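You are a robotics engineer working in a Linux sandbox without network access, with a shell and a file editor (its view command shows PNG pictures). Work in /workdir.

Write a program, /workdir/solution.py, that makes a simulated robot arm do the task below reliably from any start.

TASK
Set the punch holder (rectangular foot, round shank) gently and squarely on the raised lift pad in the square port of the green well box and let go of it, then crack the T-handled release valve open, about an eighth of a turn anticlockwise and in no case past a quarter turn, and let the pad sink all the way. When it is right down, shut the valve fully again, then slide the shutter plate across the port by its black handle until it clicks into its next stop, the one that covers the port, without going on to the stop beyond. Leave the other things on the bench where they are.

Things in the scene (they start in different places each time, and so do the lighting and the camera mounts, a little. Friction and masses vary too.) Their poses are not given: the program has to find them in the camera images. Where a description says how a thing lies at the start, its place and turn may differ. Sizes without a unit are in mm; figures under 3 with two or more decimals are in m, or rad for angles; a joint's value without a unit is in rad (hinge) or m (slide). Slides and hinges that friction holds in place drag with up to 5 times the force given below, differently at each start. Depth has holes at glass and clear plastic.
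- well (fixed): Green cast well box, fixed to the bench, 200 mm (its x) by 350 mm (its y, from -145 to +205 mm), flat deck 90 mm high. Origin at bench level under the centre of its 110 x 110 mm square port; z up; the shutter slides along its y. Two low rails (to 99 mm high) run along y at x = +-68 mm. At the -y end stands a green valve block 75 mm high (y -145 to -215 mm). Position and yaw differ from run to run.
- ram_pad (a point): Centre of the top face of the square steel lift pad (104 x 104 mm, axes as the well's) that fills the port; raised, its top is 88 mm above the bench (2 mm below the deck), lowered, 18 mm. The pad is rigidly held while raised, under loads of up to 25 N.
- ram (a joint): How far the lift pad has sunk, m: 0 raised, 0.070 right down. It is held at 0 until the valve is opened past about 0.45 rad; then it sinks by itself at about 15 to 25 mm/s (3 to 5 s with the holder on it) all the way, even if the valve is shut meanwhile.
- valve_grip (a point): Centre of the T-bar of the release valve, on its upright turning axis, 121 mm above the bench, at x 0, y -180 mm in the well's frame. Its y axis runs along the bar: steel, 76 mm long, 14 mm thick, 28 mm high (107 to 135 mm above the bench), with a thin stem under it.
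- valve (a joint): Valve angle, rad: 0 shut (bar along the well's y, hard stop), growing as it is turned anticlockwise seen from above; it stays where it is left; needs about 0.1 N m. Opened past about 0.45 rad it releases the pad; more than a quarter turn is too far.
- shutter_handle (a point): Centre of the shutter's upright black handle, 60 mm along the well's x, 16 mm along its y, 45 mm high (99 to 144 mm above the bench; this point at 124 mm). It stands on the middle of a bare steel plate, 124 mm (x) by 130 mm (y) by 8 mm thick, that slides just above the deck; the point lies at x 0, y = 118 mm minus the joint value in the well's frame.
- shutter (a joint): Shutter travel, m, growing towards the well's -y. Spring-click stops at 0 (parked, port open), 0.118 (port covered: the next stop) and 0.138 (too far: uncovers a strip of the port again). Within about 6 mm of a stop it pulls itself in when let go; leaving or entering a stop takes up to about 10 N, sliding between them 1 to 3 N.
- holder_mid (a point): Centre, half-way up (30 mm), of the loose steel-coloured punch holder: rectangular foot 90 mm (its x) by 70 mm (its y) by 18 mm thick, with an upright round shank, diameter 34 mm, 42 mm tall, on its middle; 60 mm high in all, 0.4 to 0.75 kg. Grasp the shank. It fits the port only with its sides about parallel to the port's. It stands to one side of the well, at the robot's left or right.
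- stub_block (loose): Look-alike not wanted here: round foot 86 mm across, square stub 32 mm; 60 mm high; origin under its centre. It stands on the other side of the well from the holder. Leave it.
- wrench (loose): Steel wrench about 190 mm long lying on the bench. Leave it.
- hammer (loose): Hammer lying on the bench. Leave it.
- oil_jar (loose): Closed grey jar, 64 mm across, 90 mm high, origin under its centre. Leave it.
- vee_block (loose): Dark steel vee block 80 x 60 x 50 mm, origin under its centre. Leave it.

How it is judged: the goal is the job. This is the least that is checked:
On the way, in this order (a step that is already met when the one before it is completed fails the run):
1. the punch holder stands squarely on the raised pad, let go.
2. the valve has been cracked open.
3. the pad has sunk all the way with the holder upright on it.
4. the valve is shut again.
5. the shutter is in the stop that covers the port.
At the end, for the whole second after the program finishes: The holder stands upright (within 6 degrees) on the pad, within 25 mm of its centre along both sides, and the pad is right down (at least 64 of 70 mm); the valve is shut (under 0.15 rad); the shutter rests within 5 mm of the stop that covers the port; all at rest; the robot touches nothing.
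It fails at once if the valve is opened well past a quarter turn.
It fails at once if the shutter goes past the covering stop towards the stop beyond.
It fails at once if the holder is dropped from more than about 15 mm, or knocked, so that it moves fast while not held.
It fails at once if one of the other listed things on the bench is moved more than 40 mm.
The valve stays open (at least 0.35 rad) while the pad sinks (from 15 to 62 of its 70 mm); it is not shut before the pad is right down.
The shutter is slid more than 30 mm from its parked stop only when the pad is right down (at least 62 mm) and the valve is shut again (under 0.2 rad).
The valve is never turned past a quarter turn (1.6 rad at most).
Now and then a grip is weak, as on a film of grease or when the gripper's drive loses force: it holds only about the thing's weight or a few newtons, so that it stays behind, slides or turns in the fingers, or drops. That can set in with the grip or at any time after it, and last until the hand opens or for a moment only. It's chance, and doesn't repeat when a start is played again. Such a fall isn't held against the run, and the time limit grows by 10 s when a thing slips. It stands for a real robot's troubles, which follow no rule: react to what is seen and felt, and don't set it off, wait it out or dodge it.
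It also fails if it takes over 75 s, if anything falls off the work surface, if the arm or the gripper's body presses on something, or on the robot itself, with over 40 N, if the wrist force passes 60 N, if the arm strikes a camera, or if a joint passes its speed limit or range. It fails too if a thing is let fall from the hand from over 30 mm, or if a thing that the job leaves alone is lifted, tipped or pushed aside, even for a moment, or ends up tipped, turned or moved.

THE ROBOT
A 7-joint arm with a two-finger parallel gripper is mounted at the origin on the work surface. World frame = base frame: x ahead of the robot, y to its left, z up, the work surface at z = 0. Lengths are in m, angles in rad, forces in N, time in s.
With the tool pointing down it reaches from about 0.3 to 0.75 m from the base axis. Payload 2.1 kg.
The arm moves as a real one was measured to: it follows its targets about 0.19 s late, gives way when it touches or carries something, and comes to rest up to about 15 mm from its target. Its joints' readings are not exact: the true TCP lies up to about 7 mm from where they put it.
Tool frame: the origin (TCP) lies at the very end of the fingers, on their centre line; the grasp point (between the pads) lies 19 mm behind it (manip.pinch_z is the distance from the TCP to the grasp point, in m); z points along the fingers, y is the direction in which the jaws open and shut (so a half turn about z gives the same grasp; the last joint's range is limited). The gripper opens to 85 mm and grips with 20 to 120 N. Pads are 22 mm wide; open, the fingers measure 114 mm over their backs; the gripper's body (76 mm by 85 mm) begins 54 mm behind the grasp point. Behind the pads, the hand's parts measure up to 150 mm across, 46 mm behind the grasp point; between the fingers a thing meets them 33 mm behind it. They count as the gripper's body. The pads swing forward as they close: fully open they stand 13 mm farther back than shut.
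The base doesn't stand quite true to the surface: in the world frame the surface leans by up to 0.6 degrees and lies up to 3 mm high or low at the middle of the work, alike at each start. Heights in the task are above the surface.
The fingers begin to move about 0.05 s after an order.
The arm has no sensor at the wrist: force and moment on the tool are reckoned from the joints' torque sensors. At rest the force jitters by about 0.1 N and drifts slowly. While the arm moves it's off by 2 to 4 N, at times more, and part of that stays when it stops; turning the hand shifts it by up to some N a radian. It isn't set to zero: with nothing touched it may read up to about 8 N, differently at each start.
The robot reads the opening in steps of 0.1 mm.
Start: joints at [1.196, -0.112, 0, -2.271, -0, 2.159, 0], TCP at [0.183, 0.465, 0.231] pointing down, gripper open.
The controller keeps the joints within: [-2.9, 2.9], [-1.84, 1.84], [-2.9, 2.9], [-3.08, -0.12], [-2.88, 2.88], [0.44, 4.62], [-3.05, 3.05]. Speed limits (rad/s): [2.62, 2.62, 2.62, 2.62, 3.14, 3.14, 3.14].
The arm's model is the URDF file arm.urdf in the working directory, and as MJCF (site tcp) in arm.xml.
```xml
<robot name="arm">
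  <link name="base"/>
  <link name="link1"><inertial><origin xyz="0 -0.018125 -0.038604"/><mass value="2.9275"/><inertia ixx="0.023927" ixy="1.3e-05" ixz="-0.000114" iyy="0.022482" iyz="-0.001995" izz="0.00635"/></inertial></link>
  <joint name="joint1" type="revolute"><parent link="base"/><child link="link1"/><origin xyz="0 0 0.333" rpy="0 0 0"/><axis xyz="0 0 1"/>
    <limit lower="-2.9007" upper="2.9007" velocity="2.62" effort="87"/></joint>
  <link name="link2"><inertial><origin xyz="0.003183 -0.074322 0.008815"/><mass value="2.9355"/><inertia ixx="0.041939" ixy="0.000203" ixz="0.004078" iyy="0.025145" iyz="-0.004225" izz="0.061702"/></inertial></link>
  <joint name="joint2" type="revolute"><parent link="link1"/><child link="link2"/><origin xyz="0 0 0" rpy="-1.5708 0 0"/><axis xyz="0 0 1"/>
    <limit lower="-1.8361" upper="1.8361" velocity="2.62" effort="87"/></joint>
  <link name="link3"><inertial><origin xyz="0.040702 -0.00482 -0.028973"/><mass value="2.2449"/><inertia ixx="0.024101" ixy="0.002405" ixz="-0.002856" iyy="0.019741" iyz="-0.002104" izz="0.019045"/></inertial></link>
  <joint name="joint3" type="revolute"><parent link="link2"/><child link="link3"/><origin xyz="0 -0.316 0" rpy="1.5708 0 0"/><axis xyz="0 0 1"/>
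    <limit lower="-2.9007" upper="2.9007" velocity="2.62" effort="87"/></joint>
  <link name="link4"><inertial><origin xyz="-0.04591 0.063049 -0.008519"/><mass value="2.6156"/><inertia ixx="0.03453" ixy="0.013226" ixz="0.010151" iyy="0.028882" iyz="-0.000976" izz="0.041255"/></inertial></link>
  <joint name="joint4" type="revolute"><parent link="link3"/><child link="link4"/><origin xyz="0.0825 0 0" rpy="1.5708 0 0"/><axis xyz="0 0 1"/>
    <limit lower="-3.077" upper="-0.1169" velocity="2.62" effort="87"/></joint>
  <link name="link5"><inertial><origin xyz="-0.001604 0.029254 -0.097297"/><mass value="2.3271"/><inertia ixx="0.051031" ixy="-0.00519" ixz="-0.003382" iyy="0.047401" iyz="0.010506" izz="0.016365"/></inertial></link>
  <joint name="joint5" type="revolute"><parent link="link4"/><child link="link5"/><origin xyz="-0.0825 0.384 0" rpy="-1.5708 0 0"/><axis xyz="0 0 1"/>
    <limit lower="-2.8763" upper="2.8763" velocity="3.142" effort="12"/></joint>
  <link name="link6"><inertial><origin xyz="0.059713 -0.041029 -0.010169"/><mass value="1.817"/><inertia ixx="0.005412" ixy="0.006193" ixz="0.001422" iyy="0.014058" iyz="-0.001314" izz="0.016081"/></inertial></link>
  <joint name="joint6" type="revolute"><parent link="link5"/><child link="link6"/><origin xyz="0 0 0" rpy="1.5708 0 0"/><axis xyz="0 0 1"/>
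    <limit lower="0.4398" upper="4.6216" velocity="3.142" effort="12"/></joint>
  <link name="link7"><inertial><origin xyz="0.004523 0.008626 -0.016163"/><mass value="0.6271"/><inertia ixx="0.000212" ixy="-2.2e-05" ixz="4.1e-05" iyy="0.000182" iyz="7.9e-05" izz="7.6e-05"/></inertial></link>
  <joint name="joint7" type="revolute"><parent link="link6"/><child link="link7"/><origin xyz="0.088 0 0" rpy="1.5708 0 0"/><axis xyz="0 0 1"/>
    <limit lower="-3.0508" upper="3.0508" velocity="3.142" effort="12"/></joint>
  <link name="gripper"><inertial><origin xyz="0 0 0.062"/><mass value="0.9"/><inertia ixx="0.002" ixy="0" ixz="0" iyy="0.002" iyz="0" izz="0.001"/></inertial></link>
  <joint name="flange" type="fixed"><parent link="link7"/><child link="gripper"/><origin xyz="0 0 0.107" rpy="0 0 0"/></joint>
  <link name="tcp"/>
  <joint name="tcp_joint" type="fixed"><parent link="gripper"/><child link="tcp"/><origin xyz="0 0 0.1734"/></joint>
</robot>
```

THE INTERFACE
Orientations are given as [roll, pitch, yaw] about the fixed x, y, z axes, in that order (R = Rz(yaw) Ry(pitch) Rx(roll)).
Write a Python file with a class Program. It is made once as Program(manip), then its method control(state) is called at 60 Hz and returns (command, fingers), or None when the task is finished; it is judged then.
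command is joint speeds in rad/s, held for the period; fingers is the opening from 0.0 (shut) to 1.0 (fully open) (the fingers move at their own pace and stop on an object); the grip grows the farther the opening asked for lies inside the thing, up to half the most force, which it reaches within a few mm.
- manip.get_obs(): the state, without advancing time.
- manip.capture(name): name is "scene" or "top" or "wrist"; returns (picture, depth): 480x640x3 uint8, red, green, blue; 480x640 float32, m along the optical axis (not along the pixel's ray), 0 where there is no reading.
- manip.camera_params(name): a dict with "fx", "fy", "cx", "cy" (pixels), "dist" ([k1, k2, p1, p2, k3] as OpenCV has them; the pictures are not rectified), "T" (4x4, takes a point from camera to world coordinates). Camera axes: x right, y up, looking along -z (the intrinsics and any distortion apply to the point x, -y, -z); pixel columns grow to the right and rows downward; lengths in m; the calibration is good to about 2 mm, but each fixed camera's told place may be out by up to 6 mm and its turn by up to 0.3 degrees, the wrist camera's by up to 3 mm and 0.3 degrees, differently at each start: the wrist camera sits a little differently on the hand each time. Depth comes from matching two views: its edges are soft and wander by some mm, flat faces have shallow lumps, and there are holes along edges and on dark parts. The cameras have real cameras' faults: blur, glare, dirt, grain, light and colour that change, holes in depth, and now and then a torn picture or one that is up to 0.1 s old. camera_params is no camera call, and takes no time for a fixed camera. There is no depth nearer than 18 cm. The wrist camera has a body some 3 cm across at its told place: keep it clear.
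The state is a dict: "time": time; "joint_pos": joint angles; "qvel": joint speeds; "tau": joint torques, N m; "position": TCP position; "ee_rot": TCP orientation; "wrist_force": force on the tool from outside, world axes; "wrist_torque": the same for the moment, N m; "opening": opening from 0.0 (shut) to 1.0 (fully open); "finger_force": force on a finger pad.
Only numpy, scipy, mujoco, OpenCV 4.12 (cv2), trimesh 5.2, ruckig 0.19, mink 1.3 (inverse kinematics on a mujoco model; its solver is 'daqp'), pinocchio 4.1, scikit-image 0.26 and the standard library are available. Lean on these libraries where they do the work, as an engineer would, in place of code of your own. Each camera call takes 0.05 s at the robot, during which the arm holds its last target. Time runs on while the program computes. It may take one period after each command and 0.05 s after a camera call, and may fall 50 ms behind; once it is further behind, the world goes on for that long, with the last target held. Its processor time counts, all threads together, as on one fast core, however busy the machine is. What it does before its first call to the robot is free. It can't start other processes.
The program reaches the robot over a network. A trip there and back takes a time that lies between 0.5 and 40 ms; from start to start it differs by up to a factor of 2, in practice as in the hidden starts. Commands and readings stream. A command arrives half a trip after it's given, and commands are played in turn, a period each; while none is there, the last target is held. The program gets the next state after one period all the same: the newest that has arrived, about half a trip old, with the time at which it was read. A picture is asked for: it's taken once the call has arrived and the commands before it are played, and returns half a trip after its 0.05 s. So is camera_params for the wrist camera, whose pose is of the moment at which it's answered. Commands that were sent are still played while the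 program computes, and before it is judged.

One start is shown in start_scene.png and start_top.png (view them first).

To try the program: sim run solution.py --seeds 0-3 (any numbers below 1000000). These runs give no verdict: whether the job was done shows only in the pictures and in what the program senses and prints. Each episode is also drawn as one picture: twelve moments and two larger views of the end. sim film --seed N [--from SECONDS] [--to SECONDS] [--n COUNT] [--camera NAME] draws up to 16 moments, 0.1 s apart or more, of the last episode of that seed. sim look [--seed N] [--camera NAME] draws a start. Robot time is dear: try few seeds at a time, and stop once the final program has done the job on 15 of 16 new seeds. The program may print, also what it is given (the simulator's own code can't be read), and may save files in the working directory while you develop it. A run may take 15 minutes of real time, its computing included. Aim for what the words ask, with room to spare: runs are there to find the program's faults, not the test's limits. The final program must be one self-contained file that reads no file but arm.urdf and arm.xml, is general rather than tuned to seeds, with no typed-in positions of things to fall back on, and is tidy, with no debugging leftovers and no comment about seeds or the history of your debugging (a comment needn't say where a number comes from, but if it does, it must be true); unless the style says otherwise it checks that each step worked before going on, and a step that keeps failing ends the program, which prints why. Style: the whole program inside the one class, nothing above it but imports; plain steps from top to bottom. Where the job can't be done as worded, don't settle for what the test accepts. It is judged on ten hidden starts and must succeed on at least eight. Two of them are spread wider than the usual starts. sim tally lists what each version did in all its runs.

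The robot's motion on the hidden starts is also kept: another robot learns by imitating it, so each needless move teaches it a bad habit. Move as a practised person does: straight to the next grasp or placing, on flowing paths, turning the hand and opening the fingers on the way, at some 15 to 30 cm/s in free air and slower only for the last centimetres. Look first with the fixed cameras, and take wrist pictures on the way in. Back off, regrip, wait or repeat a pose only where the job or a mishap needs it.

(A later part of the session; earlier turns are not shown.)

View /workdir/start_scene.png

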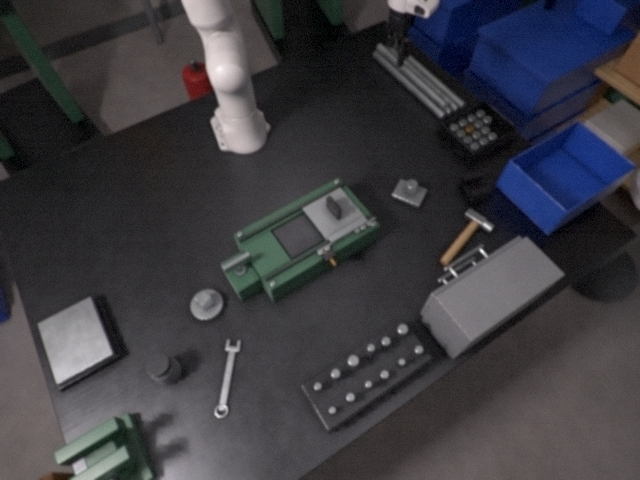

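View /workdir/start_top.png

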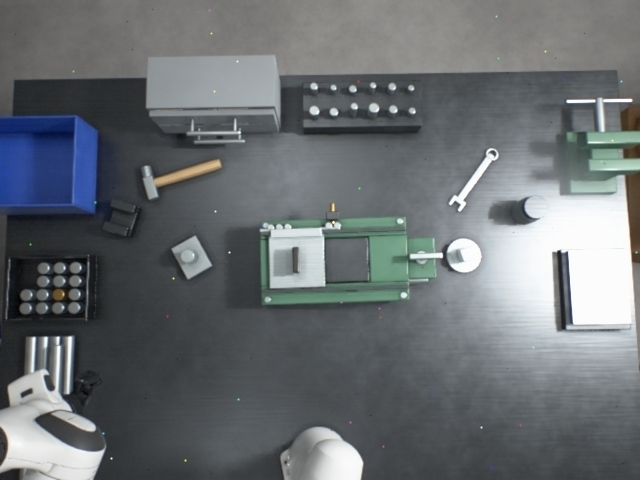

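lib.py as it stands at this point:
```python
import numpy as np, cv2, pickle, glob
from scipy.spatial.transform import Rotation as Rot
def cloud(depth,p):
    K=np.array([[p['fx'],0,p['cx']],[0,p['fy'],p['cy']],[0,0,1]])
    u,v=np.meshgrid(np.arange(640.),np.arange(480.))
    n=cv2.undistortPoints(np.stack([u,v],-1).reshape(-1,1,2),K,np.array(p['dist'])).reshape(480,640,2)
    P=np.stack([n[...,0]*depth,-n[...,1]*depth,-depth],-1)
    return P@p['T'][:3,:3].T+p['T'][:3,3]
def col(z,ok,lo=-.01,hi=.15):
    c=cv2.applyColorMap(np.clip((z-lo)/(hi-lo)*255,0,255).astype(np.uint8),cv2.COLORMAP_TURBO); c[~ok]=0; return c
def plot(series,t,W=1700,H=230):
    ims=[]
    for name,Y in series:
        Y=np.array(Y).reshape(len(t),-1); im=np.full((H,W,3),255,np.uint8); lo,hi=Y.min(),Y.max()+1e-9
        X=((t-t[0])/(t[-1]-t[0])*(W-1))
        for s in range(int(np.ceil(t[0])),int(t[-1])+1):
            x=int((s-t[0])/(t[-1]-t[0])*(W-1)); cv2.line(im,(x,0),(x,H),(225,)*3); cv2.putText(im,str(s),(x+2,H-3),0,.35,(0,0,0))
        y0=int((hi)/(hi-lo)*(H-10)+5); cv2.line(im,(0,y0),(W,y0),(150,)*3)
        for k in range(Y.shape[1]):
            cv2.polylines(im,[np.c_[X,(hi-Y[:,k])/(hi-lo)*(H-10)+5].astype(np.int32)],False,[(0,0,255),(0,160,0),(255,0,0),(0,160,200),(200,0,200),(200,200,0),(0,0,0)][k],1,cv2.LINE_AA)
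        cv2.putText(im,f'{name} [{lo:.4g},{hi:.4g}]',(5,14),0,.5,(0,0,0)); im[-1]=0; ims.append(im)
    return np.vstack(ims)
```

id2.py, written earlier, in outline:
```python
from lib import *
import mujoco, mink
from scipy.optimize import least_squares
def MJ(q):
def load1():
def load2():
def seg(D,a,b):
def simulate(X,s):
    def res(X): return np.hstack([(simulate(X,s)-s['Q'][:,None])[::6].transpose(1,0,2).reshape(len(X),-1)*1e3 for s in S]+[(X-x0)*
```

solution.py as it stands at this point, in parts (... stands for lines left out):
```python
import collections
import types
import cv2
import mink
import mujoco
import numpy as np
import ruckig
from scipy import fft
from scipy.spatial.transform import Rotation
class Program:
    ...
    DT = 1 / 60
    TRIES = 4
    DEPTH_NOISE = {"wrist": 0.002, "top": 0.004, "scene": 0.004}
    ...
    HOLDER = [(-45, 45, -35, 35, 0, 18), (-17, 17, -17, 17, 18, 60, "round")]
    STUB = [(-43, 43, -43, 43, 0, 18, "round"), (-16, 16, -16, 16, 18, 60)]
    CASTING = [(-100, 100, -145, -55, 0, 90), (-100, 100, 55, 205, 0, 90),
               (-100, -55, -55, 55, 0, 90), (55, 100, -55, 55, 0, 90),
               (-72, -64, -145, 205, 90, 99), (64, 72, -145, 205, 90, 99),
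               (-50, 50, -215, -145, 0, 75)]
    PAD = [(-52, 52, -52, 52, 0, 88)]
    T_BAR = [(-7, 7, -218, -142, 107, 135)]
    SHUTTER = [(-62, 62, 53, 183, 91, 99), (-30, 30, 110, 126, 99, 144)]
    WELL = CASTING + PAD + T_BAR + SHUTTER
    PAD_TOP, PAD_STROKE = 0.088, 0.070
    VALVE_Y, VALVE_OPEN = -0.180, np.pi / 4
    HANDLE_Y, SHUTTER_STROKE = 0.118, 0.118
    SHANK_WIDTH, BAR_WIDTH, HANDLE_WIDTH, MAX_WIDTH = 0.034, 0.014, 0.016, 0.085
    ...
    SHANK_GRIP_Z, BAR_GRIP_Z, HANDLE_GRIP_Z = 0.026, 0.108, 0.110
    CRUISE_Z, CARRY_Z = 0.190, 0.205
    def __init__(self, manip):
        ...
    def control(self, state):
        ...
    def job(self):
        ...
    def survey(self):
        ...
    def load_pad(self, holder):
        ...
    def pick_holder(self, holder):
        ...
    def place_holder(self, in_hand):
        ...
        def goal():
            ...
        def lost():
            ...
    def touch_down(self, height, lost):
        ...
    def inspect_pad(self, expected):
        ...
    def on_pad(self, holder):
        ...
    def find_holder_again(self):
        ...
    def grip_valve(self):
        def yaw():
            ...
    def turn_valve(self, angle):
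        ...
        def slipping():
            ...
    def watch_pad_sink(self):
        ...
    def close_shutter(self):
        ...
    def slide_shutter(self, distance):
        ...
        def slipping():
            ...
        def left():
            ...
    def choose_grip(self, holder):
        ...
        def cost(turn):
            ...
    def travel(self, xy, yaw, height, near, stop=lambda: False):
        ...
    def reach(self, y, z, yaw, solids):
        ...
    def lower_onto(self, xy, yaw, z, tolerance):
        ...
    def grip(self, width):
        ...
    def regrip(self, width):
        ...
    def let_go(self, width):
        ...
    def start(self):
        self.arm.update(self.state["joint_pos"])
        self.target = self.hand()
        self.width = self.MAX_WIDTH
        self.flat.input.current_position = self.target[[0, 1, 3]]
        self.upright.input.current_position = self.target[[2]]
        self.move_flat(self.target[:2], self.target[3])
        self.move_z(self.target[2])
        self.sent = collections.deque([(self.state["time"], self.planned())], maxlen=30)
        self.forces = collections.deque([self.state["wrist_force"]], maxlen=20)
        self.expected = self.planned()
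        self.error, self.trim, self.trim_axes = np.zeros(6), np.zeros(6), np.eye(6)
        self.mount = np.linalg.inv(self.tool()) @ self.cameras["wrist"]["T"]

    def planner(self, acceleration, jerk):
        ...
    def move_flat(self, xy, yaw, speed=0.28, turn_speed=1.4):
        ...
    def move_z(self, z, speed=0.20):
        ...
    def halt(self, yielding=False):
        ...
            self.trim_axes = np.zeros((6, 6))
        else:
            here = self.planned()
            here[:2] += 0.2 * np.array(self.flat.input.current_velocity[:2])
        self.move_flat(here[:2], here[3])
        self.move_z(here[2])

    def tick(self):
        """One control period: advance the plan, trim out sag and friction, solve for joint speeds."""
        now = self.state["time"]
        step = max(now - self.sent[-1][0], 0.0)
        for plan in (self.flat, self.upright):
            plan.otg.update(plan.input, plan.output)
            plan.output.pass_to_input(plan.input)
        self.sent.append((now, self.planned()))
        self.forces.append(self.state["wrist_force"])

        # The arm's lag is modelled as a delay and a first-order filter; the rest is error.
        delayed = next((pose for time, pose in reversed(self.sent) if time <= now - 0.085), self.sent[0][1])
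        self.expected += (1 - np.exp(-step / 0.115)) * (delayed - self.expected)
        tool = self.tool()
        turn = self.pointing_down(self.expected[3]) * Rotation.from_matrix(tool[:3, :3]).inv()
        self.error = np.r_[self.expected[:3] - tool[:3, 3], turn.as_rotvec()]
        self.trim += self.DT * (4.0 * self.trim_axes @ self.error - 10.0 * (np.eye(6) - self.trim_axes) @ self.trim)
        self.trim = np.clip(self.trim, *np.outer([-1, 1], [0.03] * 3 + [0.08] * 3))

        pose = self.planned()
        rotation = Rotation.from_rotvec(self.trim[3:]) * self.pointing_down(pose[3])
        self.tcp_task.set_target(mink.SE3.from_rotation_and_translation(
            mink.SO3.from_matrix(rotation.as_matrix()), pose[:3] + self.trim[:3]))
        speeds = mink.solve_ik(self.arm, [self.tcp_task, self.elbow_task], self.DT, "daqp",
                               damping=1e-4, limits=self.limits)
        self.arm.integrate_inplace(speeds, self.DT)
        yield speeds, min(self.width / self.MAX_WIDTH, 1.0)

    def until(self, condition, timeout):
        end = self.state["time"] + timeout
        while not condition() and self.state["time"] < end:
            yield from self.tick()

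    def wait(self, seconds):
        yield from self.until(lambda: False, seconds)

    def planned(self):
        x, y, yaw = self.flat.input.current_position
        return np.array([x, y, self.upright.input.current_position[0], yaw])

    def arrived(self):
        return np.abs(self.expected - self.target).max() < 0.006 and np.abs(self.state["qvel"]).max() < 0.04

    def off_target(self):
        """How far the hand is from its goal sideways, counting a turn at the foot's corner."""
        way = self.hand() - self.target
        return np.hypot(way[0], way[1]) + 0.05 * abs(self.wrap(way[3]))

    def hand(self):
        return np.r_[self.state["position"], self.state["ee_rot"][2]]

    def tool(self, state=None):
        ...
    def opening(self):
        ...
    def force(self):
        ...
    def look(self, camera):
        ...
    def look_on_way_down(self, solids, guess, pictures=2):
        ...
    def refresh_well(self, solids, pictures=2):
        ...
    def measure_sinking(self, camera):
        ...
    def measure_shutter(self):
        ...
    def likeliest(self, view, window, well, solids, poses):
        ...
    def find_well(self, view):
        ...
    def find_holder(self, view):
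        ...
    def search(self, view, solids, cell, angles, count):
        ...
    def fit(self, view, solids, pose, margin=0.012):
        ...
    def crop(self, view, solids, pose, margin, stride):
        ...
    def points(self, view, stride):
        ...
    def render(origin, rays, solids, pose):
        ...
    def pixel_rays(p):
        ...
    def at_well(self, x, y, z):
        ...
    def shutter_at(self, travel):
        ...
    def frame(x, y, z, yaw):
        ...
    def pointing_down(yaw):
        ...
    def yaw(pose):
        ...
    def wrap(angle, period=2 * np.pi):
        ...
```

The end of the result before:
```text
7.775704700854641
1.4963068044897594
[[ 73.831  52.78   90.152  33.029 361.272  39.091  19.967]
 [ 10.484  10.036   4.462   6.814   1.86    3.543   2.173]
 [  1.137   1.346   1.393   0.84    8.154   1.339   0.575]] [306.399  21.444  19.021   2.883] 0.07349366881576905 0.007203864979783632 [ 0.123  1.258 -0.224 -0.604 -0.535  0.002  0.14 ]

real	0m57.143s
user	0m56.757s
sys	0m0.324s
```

```bash
cd /workdir; cat > sh.py <<'E'
from lib import *
import sys
L,pics,ev,cams=pickle.load(open(sys.argv[1],'rb'))
e=[x for x in ev if 'slide_shutter' in x][0]; a,b=map(float,e.split()[0].split('-'))
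R=[l for l in L if a-.02<=l[0]['time']<=b+.45]; p0=R[0][0]['position']; u=R[-28][0]['position']-p0; u[2]=0; u/=np.linalg.norm(u)
for l in R[::2]:
    s=l[0]; print('%.2f x %.1f plan %.1f trim %.1f F %.1f op %.1f'%(s['time'],(s['position']-p0)@u*1e3,(l[1][:3]-p0)@u*1e3,l[3][:3]@u*1e3,s['wrist_force']@u,s['opening']*85))
E
python sh.py data/r5877.pkl
```

```text
25.06 x 0.0 plan 3.3 trim -0.1 F 0.9 op 15.3
25.09 x -0.0 plan 3.3 trim 0.3 F 0.8 op 15.3
25.12 x 0.0 plan 3.5 trim 0.8 F 0.5 op 15.3
25.16 x 0.0 plan 4.1 trim 1.2 F 0.8 op 15.3
25.19 x 0.0 plan 5.3 trim 1.7 F 1.0 op 15.3
25.23 x 0.0 plan 7.2 trim 2.1 F 0.8 op 15.3
25.26 x 0.0 plan 9.8 trim 2.6 F 0.6 op 15.3
25.29 x 0.0 plan 12.9 trim 3.1 F 0.0 op 15.3
25.32 x 0.1 plan 16.4 trim 3.6 F -0.7 op 15.3
25.36 x 0.1 plan 20.0 trim 4.4 F -1.7 op 15.3
25.39 x 0.2 plan 23.7 trim 5.2 F -2.6 op 15.3
25.43 x 0.4 plan 27.4 trim 6.4 F -4.4 op 15.3
25.46 x 0.6 plan 31.0 trim 7.8 F -5.2 op 15.3
25.49 x 1.0 plan 34.7 trim 9.5 F -6.0 op 15.3
25.52 x 1.8 plan 38.4 trim 11.6 F -6.5 op 15.3
25.56 x 3.3 plan 42.0 trim 13.9 F -6.8 op 15.3
25.59 x 5.5 plan 45.7 trim 16.3 F -7.0 op 15.3
25.62 x 8.9 plan 49.4 trim 18.8 F -4.3 op 15.3
25.66 x 13.4 plan 53.0 trim 21.2 F -2.9 op 15.3
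25.69 x 19.5 plan 56.7 trim 23.3 F -2.5 op 15.3
25.73 x 26.6 plan 60.4 trim 24.9 F -1.9 op 15.3
25.76 x 34.1 plan 64.0 trim 26.0 F -3.0 op 15.3
25.79 x 41.7 plan 67.7 trim 26.6 F -2.2 op 15.3
25.82 x 49.4 plan 71.3 trim 26.7 F -3.2 op 15.3
25.86 x 56.9 plan 75.0 trim 26.2 F -1.9 op 15.3
25.89 x 64.1 plan 78.7 trim 25.3 F -1.3 op 15.3
25.93 x 70.8 plan 82.3 trim 23.9 F -1.4 op 15.3
25.96 x 77.0 plan 86.0 trim 22.1 F -0.1 op 15.3
25.99 x 82.7 plan 89.7 trim 20.1 F 0.9 op 15.3
26.02 x 87.6 plan 93.3 trim 17.9 F 1.5 op 15.3
26.06 x 92.0 plan 96.7 trim 15.5 F 1.4 op 15.3
26.09 x 95.6 plan 99.8 trim 13.2 F 1.7 op 15.3
26.12 x 98.7 plan 102.3 trim 10.9 F 0.7 op 15.3
26.16 x 100.6 plan 104.0 trim 8.7 F -4.2 op 15.3
26.19 x 101.4 plan 105.0 trim 7.0 F -4.6 op 15.3
26.23 x 101.5 plan 105.4 trim 5.6 F -4.4 op 15.3
26.26 x 101.5 plan 105.3 trim 4.6 F -4.3 op 15.3
26.29 x 101.5 plan 105.0 trim 4.0 F -3.7 op 15.3
26.32 x 101.5 plan 104.5 trim 3.7 F -4.0 op 15.3
26.36 x 101.5 plan 104.1 trim 3.6 F -3.9 op 15.3
26.39 x 101.4 plan 104.1 trim 3.6 F -3.2 op 15.3
26.43 x 101.4 plan 104.4 trim 3.7 F -2.9 op 15.3
26.46 x 101.4 plan 105.3 trim 3.9 F -2.6 op 15.3
26.49 x 101.4 plan 106.3 trim 4.2 F -2.7 op 15.3
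26.52 x 101.4 plan 107.5 trim 4.5 F -2.9 op 15.3
26.56 x 101.4 plan 108.7 trim 4.8 F -2.8 op 15.3
26.59 x 101.4 plan 109.8 trim 5.2 F -3.0 op 15.3
26.62 x 101.4 plan 111.0 trim 5.7 F -3.0 op 15.3
26.66 x 101.4 plan 112.1 trim 6.2 F -3.1 op 15.3
26.69 x 101.5 plan 113.3 trim 6.9 F -4.1 op 15.3
26.73 x 101.5 plan 114.5 trim 7.8 F -4.7 op 15.3
26.76 x 101.5 plan 115.6 trim 8.7 F -5.4 op 15.3
26.79 x 101.6 plan 116.7 trim 9.8 F -5.9 op 15.3
26.82 x 102.0 plan 117.5 trim 11.0 F -6.0 op 15.3
26.86 x 102.6 plan 117.9 trim 12.2 F -5.7 op 15.3
26.89 x 103.6 plan 118.0 trim 13.5 F -5.8 op 15.3
26.93 x 105.1 plan 118.0 trim 14.7 F -4.3 op 15.3
26.96 x 107.0 plan 118.0 trim 15.9 F -3.6 op 15.3
26.99 x 109.4 plan 118.0 trim 16.8 F -2.3 op 15.3
27.02 x 112.2 plan 118.0 trim 17.4 F -0.9 op 15.3
27.06 x 115.7 plan 118.0 trim 17.7 F 1.9 op 15.3
27.09 x 119.5 plan 118.0 trim 12.3 F -6.2 op 15.3
27.12 x 122.3 plan 117.9 trim 8.5 F -2.6 op 15.3
27.16 x 124.0 plan 117.8 trim 5.9 F 2.5 op 17.7
27.19 x 125.6 plan 117.7 trim 4.1 F 3.5 op 22.3
27.23 x 126.7 plan 117.6 trim 2.9 F 3.7 op 27.3
27.26 x 127.0 plan 117.6 trim 1.7 F 3.7 op 32.2
27.29 x 126.7 plan 117.6 trim 0.5 F 3.5 op 37.2
27.32 x 126.3 plan 117.6 trim -0.7 F 3.8 op 42.1
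27.36 x 125.8 plan 117.6 trim -1.8 F 3.5 op 44.7
27.39 x 125.0 plan 117.6 trim -2.8 F 3.2 op 45.0
27.43 x 124.1 plan 117.6 trim -3.7 F 3.2 op 45.0
27.46 x 123.0 plan 117.6 trim -4.4 F 4.4 op 45.0
27.49 x 121.8 plan 117.6 trim -5.0 F 4.9 op 45.0
```

```bash
cd /workdir; cat > fake.py <<'E'
# offline stand-in for the arm (identified from my own logs), for tuning the motion layer
from lib import *
import id2, importlib, types, collections
X=np.load('id.npy'); h=1/240
class Arm:
    def __init__(s,fs=1.,delay=.075,ks=1.):
        s.Kq=np.exp(X[:7])*ks; s.Kq[4]=45; s.Dq=np.exp(X[7:14]); s.F=np.exp(X[14:21])*fs; s.F[4]=1.2*fs; k=np.exp(X[21:25]); s.Kx=np.repeat(k[:2],3)*ks; s.Dx=np.repeat(k[2:],3); s.off=X[27:]*.7
        s.q=np.array([1.196,-.109,0,-2.271,0,2.159,0]); s.c=s.q.copy(); s.v=np.zeros(7); s.t=0; s.buf=collections.deque([s.c.copy()]*int(round((delay+.007)/h))); s.ext=lambda p,v:np.zeros(3); s.f=np.zeros(3); s.op=1.; s.stop=0; s.want=1; s.log=[]
    def step(s,u,n=4):
        for i in range(n):
            s.c=s.c+u*h; s.buf.append(s.c); c=s.buf.popleft()
            if i%2==0: M,J=id2.MJ(s.q); p=id2.d.site_xpos[0].copy()
            else: p=p+J[:3]@s.v*h
            s.f=s.ext(p,J[:3]@s.v)
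            K=np.diag(s.Kq)+J.T*s.Kx@J; D=np.diag(s.Dq)+J.T*s.Dx@J; b=M@s.v+h*(K@(c-s.q)+s.off+J[:3].T@s.f); w=s.v
            for _ in range(3): w=np.linalg.solve(M+h*(D+np.diag(s.F/np.sqrt(w*w+.002**2))),b)
            s.v=w; s.q=s.q+h*w; s.t+=h; s.op=max(s.stop,s.op+np.clip(s.want-s.op,-1.75*h,1.75*h))
    def state(s):
        id2.MJ(s.q); return dict(time=s.t,joint_pos=s.q.copy(),qvel=s.v.copy(),position=id2.d.site_xpos[0].copy(),ee_rot=Rot.from_matrix(id2.d.site_xmat[0].reshape(3,3)).as_euler('xyz'),wrist_force=s.f.copy(),wrist_torque=np.zeros(3),opening=s.op,finger_force=60.*(s.want<s.op-.01 and s.op<=s.stop))
cams=pickle.load(open('data/r5877.pkl','rb'))[3]
class Man:
    def camera_params(s,n): return cams[n]
def drive(P,A,gen):
    P.steps=gen; L=[]
    while True:
        st=A.state(); r=P.control(st)
        if r is None: return L
        L.append((st,P.planned(),P.error.copy(),P.trim.copy(),P.expected.copy(),r[0])); A.want=r[1]; A.step(r[0])
def draw(L,f='m.png'):
    t=np.array([l[0]['time'] for l in L]);g=lambda k:np.array([l[0][k] for l in L]);c=lambda i:np.array([l[i] for l in L])
    p=g('position'); v=np.gradient(p,t,axis=0)
    cv2.imwrite(f,plot([('z',np.c_[p[:,2],c(1)[:,2]]),('speed',np.c_[np.linalg.norm(v[:,:2],axis=1),abs(v[:,2]),abs(g('qvel')[:,6])*.1]),('err',c(2)[:,:3]*1e3),('roterr',c(2)[:,3:]),('trim',c(3)[:,:3]*1e3),('F',g('wrist_force')),('cmd',c(5))],t,W=1900,H=200))
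E
cat > e2.py <<'E'
exec(open('ed.py').read())
body('tick','''
    def tick(self):
        """One control period: advance the plan, trim out sag and friction, solve for joint speeds."""
        now = self.state["time"]
        step = now - self.sent[-1][0]
        for plan in (self.flat, self.upright):
            plan.otg.update(plan.input, plan.output)
            plan.output.pass_to_input(plan.input)
        pose = self.planned()
        self.sent.append((now, pose))
        self.forces.append(self.state["wrist_force"])

        # The arm's lag is modelled as a delay and two filters; whatever else it does is error.
        times, poses = zip(*self.sent)
        for back in np.arange(0, step - 1e-4, self.DT / 2)[::-1]:
            delayed = [np.interp(now - back - self.G[0], times, axis) for axis in np.transpose(poses)]
            self.filtered += self.DT / 2 / self.G[1] * (delayed - self.filtered)
            self.expected += self.DT / 2 / self.G[1] * (self.filtered - self.expected)
        tool = self.tool()
        turn = self.pointing_down(self.expected[3]) * Rotation.from_matrix(tool[:3, :3]).inv()
        error = np.r_[self.expected[:3] - tool[:3, 3], turn.as_rotvec()]
        self.trim += (self.trim_axes @ (self.G[2] * self.DT * error + self.G[3] * (error - self.error))
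                      - 10.0 * self.DT * (np.eye(6) - self.trim_axes) @ self.trim)
        self.trim = np.clip(self.trim, -self.TRIM_LIMIT, self.TRIM_LIMIT)
        self.error = error

        rotation = Rotation.from_rotvec(self.trim[3:]) * self.pointing_down(pose[3])
        self.tcp_task.set_target(mink.SE3.from_rotation_and_translation(
            mink.SO3.from_matrix(rotation.as_matrix()), pose[:3] + self.trim[:3]))
        speeds = mink.solve_ik(self.arm, [self.tcp_task, self.elbow_task], self.DT, "daqp",
                               damping=1e-4, limits=self.limits)
        self.arm.integrate_inplace(speeds, self.DT)

        # Each joint's target leads it by its friction dead band, in the direction it is to move.
        self.ideal_task.set_target(mink.SE3.from_rotation_and_translation(
            mink.SO3.from_matrix(self.pointing_down(pose[3]).as_matrix()), pose[:3]))
        ideal = mink.solve_ik(self.ideal, [self.ideal_task, self.elbow_task], self.DT, "daqp", damping=1e-4, limits=self.limits)
        self.ideal.integrate_inplace(ideal, self.DT)
        self.sense = np.clip(self.sense + ideal * self.DT / self.G[5], -1, 1)
        J = self.ideal.get_frame_jacobian("tcp", "site")
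        K = np.diag([74,53,90,33,45,39,20]) + J.T * np.repeat([306,21],3) @ J
        lead = self.G[4] * np.linalg.solve(K, self.sense * [1.14,1.35,0,.84,0,1.34,.58])
        speeds = speeds + (lead - self.lead) / self.DT
        self.lead = lead
        yield speeds, min(self.width / self.MAX_WIDTH, 1.0)
''')
rep('    TRIES = 4\n','    TRIES = 4\n    G = [0.075, 0.07, 4.0, 0.7, 0.0, 0.004]\n    TRIM_LIMIT = np.array([0.04] * 3 + [0.08] * 3)\n')
rep('        self.expected = self.planned()\n','        self.filtered, self.expected = self.planned(), self.planned()\n        self.ideal = mink.Configuration(self.arm.model, self.arm.q); self.ideal_task = mink.FrameTask("tcp", "site", 1.0, 1.0); self.sense = np.zeros(7); self.lead = np.zeros(7)\n')
save()
E
python e2.py
cat > tune.py <<'E'
from fake import *
import solution,sys
from multiprocessing import Pool
def trial(G,fs,dl,dr=False):
    P=solution.Program(Man()); P.G=G; A=Arm(fs,dl); E=[]
    def seq():
        P.start()
        for xy,yaw,z,w in [((.42,.37),.2,.026,6),((.5,.02),-.1,.114,0),((.48,-.16),-1.67,.108,0),((.52,.14),-.1,.11,0)]:
            yield from P.until(lambda:P.planned()[2]>.15,3)
            P.move_flat(np.array(xy),yaw)
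            yield from P.until(lambda:np.linalg.norm(P.planned()[:2]-xy)<.05,4)
            P.move_z(z,.11)
            yield from P.until(lambda:abs(P.expected[2]-z)<.02,4)
            for i in range(30):
                E.append(np.r_[P.error[:3],P.error[3:]*.1]*1e3); yield from P.tick()
            A.ext=lambda p,v,w=w:np.array([0,0,-w*min(1,max(0,(p[2]-z)/.002))])
            P.move_z(.2)
    L=drive(P,A,seq())
    if dr: draw(L)
    e=np.array([l[2] for l in L])*1e3
    return np.sqrt((np.array(E)**2).sum(1).mean()),np.abs(E).max(),np.sqrt((e[:,:3]**2).sum(1).mean())
def ev(G): return G,np.array([trial(G,fs,dl) for fs,dl in [(1,.075),(1.4,.11),(.6,.1)]]).round(1).tolist()
if __name__=='__main__':
    Gs=[[d,tf,ki,kp,ff,.004] for d,tf in [(.085,.065),(.1,.07)] for ki,kp in [(2,.3),(3,.5),(3,1.),(4,1.),(5,1.3)] for ff in (0,.8)]
    for r in Pool(4).map(ev,Gs): print(*r)
E
time OMP_NUM_THREADS=1 python tune.py
```

```text
[0.085, 0.065, 2, 0.3, 0, 0.004] [[3.2, 5.2, 6.4], [6.4, 8.4, 10.9], [4.5, 7.5, 7.6]]
[0.085, 0.065, 2, 0.3, 0.8, 0.004] [[3.5, 5.2, 5.0], [6.3, 8.4, 9.0], [4.8, 7.4, 6.3]]
[0.085, 0.065, 3, 0.5, 0, 0.004] [[2.9, 5.2, 6.1], [4.8, 7.4, 10.5], [4.1, 7.8, 7.7]]
[0.085, 0.065, 3, 0.5, 0.8, 0.004] [[3.2, 5.6, 4.7], [4.8, 8.2, 8.5], [4.7, 8.3, 6.4]]
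[0.085, 0.065, 3, 1.0, 0, 0.004] [[3.9, 6.0, 6.4], [7.2, 15.1, 12.8], [6.8, 11.4, 9.9]]
[0.085, 0.065, 3, 1.0, 0.8, 0.004] [[3.7, 6.1, 5.1], [6.8, 13.5, 9.9], [6.2, 10.2, 8.0]]
[0.085, 0.065, 4, 1.0, 0, 0.004] [[4.9, 8.2, 7.2], [10.8, 18.6, 15.7], [32.3, 49.1, 31.7]]
[0.085, 0.065, 4, 1.0, 0.8, 0.004] [[4.0, 6.2, 5.9], [9.5, 19.1, 13.3], [31.2, 49.1, 28.1]]
[0.085, 0.065, 5, 1.3, 0, 0.004] [[27.7, 37.2, 25.0], [42.7, 53.5, 39.2], [46.5, 50.8, 42.8]]
[0.085, 0.065, 5, 1.3, 0.8, 0.004] [[23.2, 36.3, 19.6], [43.4, 53.2, 37.8], [45.1, 52.4, 42.1]]
[0.1, 0.07, 2, 0.3, 0, 0.004] [[2.6, 3.1, 5.5], [5.0, 6.2, 8.7], [3.8, 5.3, 6.1]]
[0.1, 0.07, 2, 0.3, 0.8, 0.004] [[2.9, 3.3, 4.7], [4.6, 6.1, 6.9], [4.1, 5.3, 5.5]]
[0.1, 0.07, 3, 0.5, 0, 0.004] [[1.9, 3.3, 5.3], [3.9, 6.1, 8.6], [3.0, 5.5, 6.4]]
[0.1, 0.07, 3, 0.5, 0.8, 0.004] [[2.2, 3.5, 4.3], [3.5, 5.9, 6.6], [3.7, 6.1, 5.4]]
[0.1, 0.07, 3, 1.0, 0, 0.004] [[3.1, 4.8, 5.5], [6.2, 12.9, 10.7], [5.3, 8.9, 8.2]]
[0.1, 0.07, 3, 1.0, 0.8, 0.004] [[2.9, 4.4, 4.5], [5.1, 10.7, 7.9], [4.6, 7.7, 6.6]]
[0.1, 0.07, 4, 1.0, 0, 0.004] [[4.1, 7.1, 6.3], [9.4, 16.4, 14.1], [28.8, 48.7, 26.5]]
[0.1, 0.07, 4, 1.0, 0.8, 0.004] [[3.2, 4.8, 5.0], [8.1, 14.5, 11.2], [7.3, 10.9, 7.9]]
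[0.1, 0.07, 5, 1.3, 0, 0.004] [[20.9, 37.9, 16.6], [43.1, 55.3, 38.4], [46.2, 50.9, 42.4]]
[0.1, 0.07, 5, 1.3, 0.8, 0.004] [[19.1, 35.6, 16.0], [41.4, 49.4, 36.7], [46.0, 55.8, 41.6]]

real	0m48.807s
user	2m42.006s
sys	0m1.271s
```

```bash
cd /workdir; cat > e3.py <<'E'
exec(open('ed.py').read())
a=s.index('        speeds = mink.solve_ik(self.arm'); b=s.index('        yield speeds, min(')
s=s[:a]+'''        self.arm.integrate_inplace(mink.solve_ik(self.arm, [self.tcp_task, self.elbow_task], self.DT, "daqp",
                                                 damping=1e-4, limits=self.limits), self.DT)
        speeds = self.drive(self.arm.q)
'''+s[b:]
rep('''    def until(self''','''    def drive(self, joints):
        """Joint speeds that make the springy arm follow `joints` with one even lag on all axes."""
        acceleration = (joints - self.joints) / self.G[1] ** 2 - 2 * self.speeds / self.G[1]
        self.speeds += acceleration * self.DT
        self.joints += self.speeds * self.DT
        self.sliding = np.clip(self.sliding + self.speeds * self.DT / self.G[5], -1, 1)
        jacobian = self.arm.get_frame_jacobian("tcp", "site")
        stiffness, damping = (np.diag(joint) + jacobian.T * np.repeat(tool, 3) @ jacobian
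                              for joint, tool in (self.STIFFNESS, self.DAMPING))
        torque = self.arm.get_inertia_matrix() @ acceleration + damping @ self.speeds + self.G[4] * self.sliding * self.FRICTION
        command = self.joints + np.linalg.solve(stiffness, torque)
        speeds = np.clip((command - self.command) / self.DT, -2.3, 2.3)
        self.command += speeds * self.DT
        return speeds

    def until(self''')
rep('        self.ideal = mink.Configuration(self.arm.model, self.arm.q); self.ideal_task = mink.FrameTask("tcp", "site", 1.0, 1.0); self.sense = np.zeros(7); self.lead = np.zeros(7)\n','''        self.joints, self.command = self.arm.q, self.arm.q
        self.speeds, self.sliding = np.zeros(7), np.zeros(7)
''')
rep('    TRIM_LIMIT','''    STIFFNESS = [74, 53, 90, 33, 45, 39, 20], [306, 21]
    DAMPING = [10.5, 10.0, 4.5, 6.8, 1.9, 3.5, 2.2], [19, 2.9]
    FRICTION = np.array([1.14, 1.35, 0, 0.84, 0, 1.34, 0.58])
    TRIM_LIMIT''')
save()
E
sed -i 's/^rep(.    TRIM_LIMIT.,/rep("    TRIM_LIMIT =",/; s/^    TRIM_LIMIT\x27\x27\x27)/    TRIM_LIMIT =\x27\x27\x27)/' e3.py; python e3.py; sed -n 20,30p solution.py
sed -i 's/    Gs=.*/    Gs=[[d,tf,ki,kp,ff,hy] for d,tf in [(.08,.05),(.095,.05)] for ki,kp in [(2,.2),(3,.4),(4,.6)] for ff,hy in ((0,1),(.8,.002),(.8,.006))]/' tune.py; OMP_NUM_THREADS=1 python tune.py
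```

```text
    DT = 1 / 60
    TRIES = 4
    G = [0.075, 0.07, 4.0, 0.7, 0.0, 0.004]
    STIFFNESS = [74, 53, 90, 33, 45, 39, 20], [306, 21]
    DAMPING = [10.5, 10.0, 4.5, 6.8, 1.9, 3.5, 2.2], [19, 2.9]
    FRICTION = np.array([1.14, 1.35, 0, 0.84, 0, 1.34, 0.58])
    TRIM_LIMIT = np.array([0.04] * 3 + [0.08] * 3)
    DEPTH_NOISE = {"wrist": 0.002, "top": 0.004, "scene": 0.004}

    # Solids as (x0, x1, y0, y1, z0, z1) in mm; a seventh entry marks an upright cylinder.
    HOLDER = [(-45, 45, -35, 35, 0, 18), (-17, 17, -17, 17, 18, 60, "round")]
[0.08, 0.05, 2, 0.2, 0, 1] [[2.8, 4.0, 5.9], [7.5, 9.2, 10.8], [4.5, 6.4, 6.8]]
[0.08, 0.05, 2, 0.2, 0.8, 0.002] [[1.8, 2.2, 3.1], [5.0, 7.9, 7.7], [2.7, 3.9, 4.7]]
[0.08, 0.05, 2, 0.2, 0.8, 0.006] [[2.2, 2.2, 3.5], [5.3, 8.5, 7.9], [3.3, 5.1, 5.0]]
[0.08, 0.05, 3, 0.4, 0, 1] [[2.1, 2.5, 4.7], [5.4, 8.0, 8.7], [3.3, 4.4, 5.5]]
[0.08, 0.05, 3, 0.4, 0.8, 0.002] [[1.4, 1.7, 2.5], [3.6, 5.0, 6.3], [2.7, 3.8, 4.0]]
[0.08, 0.05, 3, 0.4, 0.8, 0.006] [[1.8, 1.8, 2.8], [3.8, 5.8, 6.5], [2.8, 4.0, 4.2]]
[0.08, 0.05, 4, 0.6, 0, 1] [[1.8, 2.0, 3.9], [4.2, 5.4, 7.4], [2.8, 3.9, 4.6]]
[0.08, 0.05, 4, 0.6, 0.8, 0.002] [[1.3, 1.6, 2.2], [3.1, 4.7, 5.3], [2.9, 3.9, 3.8]]
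[0.08, 0.05, 4, 0.6, 0.8, 0.006] [[1.5, 1.7, 2.5], [3.2, 4.7, 5.6], [2.8, 4.0, 3.7]]
[0.095, 0.05, 2, 0.2, 0, 1] [[1.8, 3.4, 5.0], [6.0, 7.7, 9.4], [3.4, 4.6, 5.4]]
[0.095, 0.05, 2, 0.2, 0.8, 0.002] [[0.8, 1.3, 2.5], [4.0, 5.7, 6.2], [2.1, 2.8, 3.5]]
[0.095, 0.05, 2, 0.2, 0.8, 0.006] [[0.9, 1.3, 2.7], [4.4, 5.9, 6.3], [2.7, 3.6, 3.8]]
[0.095, 0.05, 3, 0.4, 0, 1] [[1.2, 1.3, 4.0], [4.5, 5.6, 7.5], [2.5, 3.2, 4.3]]
[0.095, 0.05, 3, 0.4, 0.8, 0.002] [[0.8, 1.2, 2.0], [2.9, 4.0, 5.0], [2.3, 2.6, 3.1]]
[0.095, 0.05, 3, 0.4, 0.8, 0.006] [[0.8, 1.3, 2.3], [3.2, 4.3, 5.2], [2.1, 2.7, 3.2]]
[0.095, 0.05, 4, 0.6, 0, 1] [[1.0, 1.2, 3.4], [3.6, 4.7, 6.5], [2.1, 2.7, 3.7]]
[0.095, 0.05, 4, 0.6, 0.8, 0.002] [[0.7, 1.2, 1.7], [2.4, 3.4, 4.3], [2.4, 3.3, 2.9]]
[0.095, 0.05, 4, 0.6, 0.8, 0.006] [[0.8, 1.2, 2.1], [2.7, 3.4, 4.6], [1.9, 2.6, 2.9]]
```

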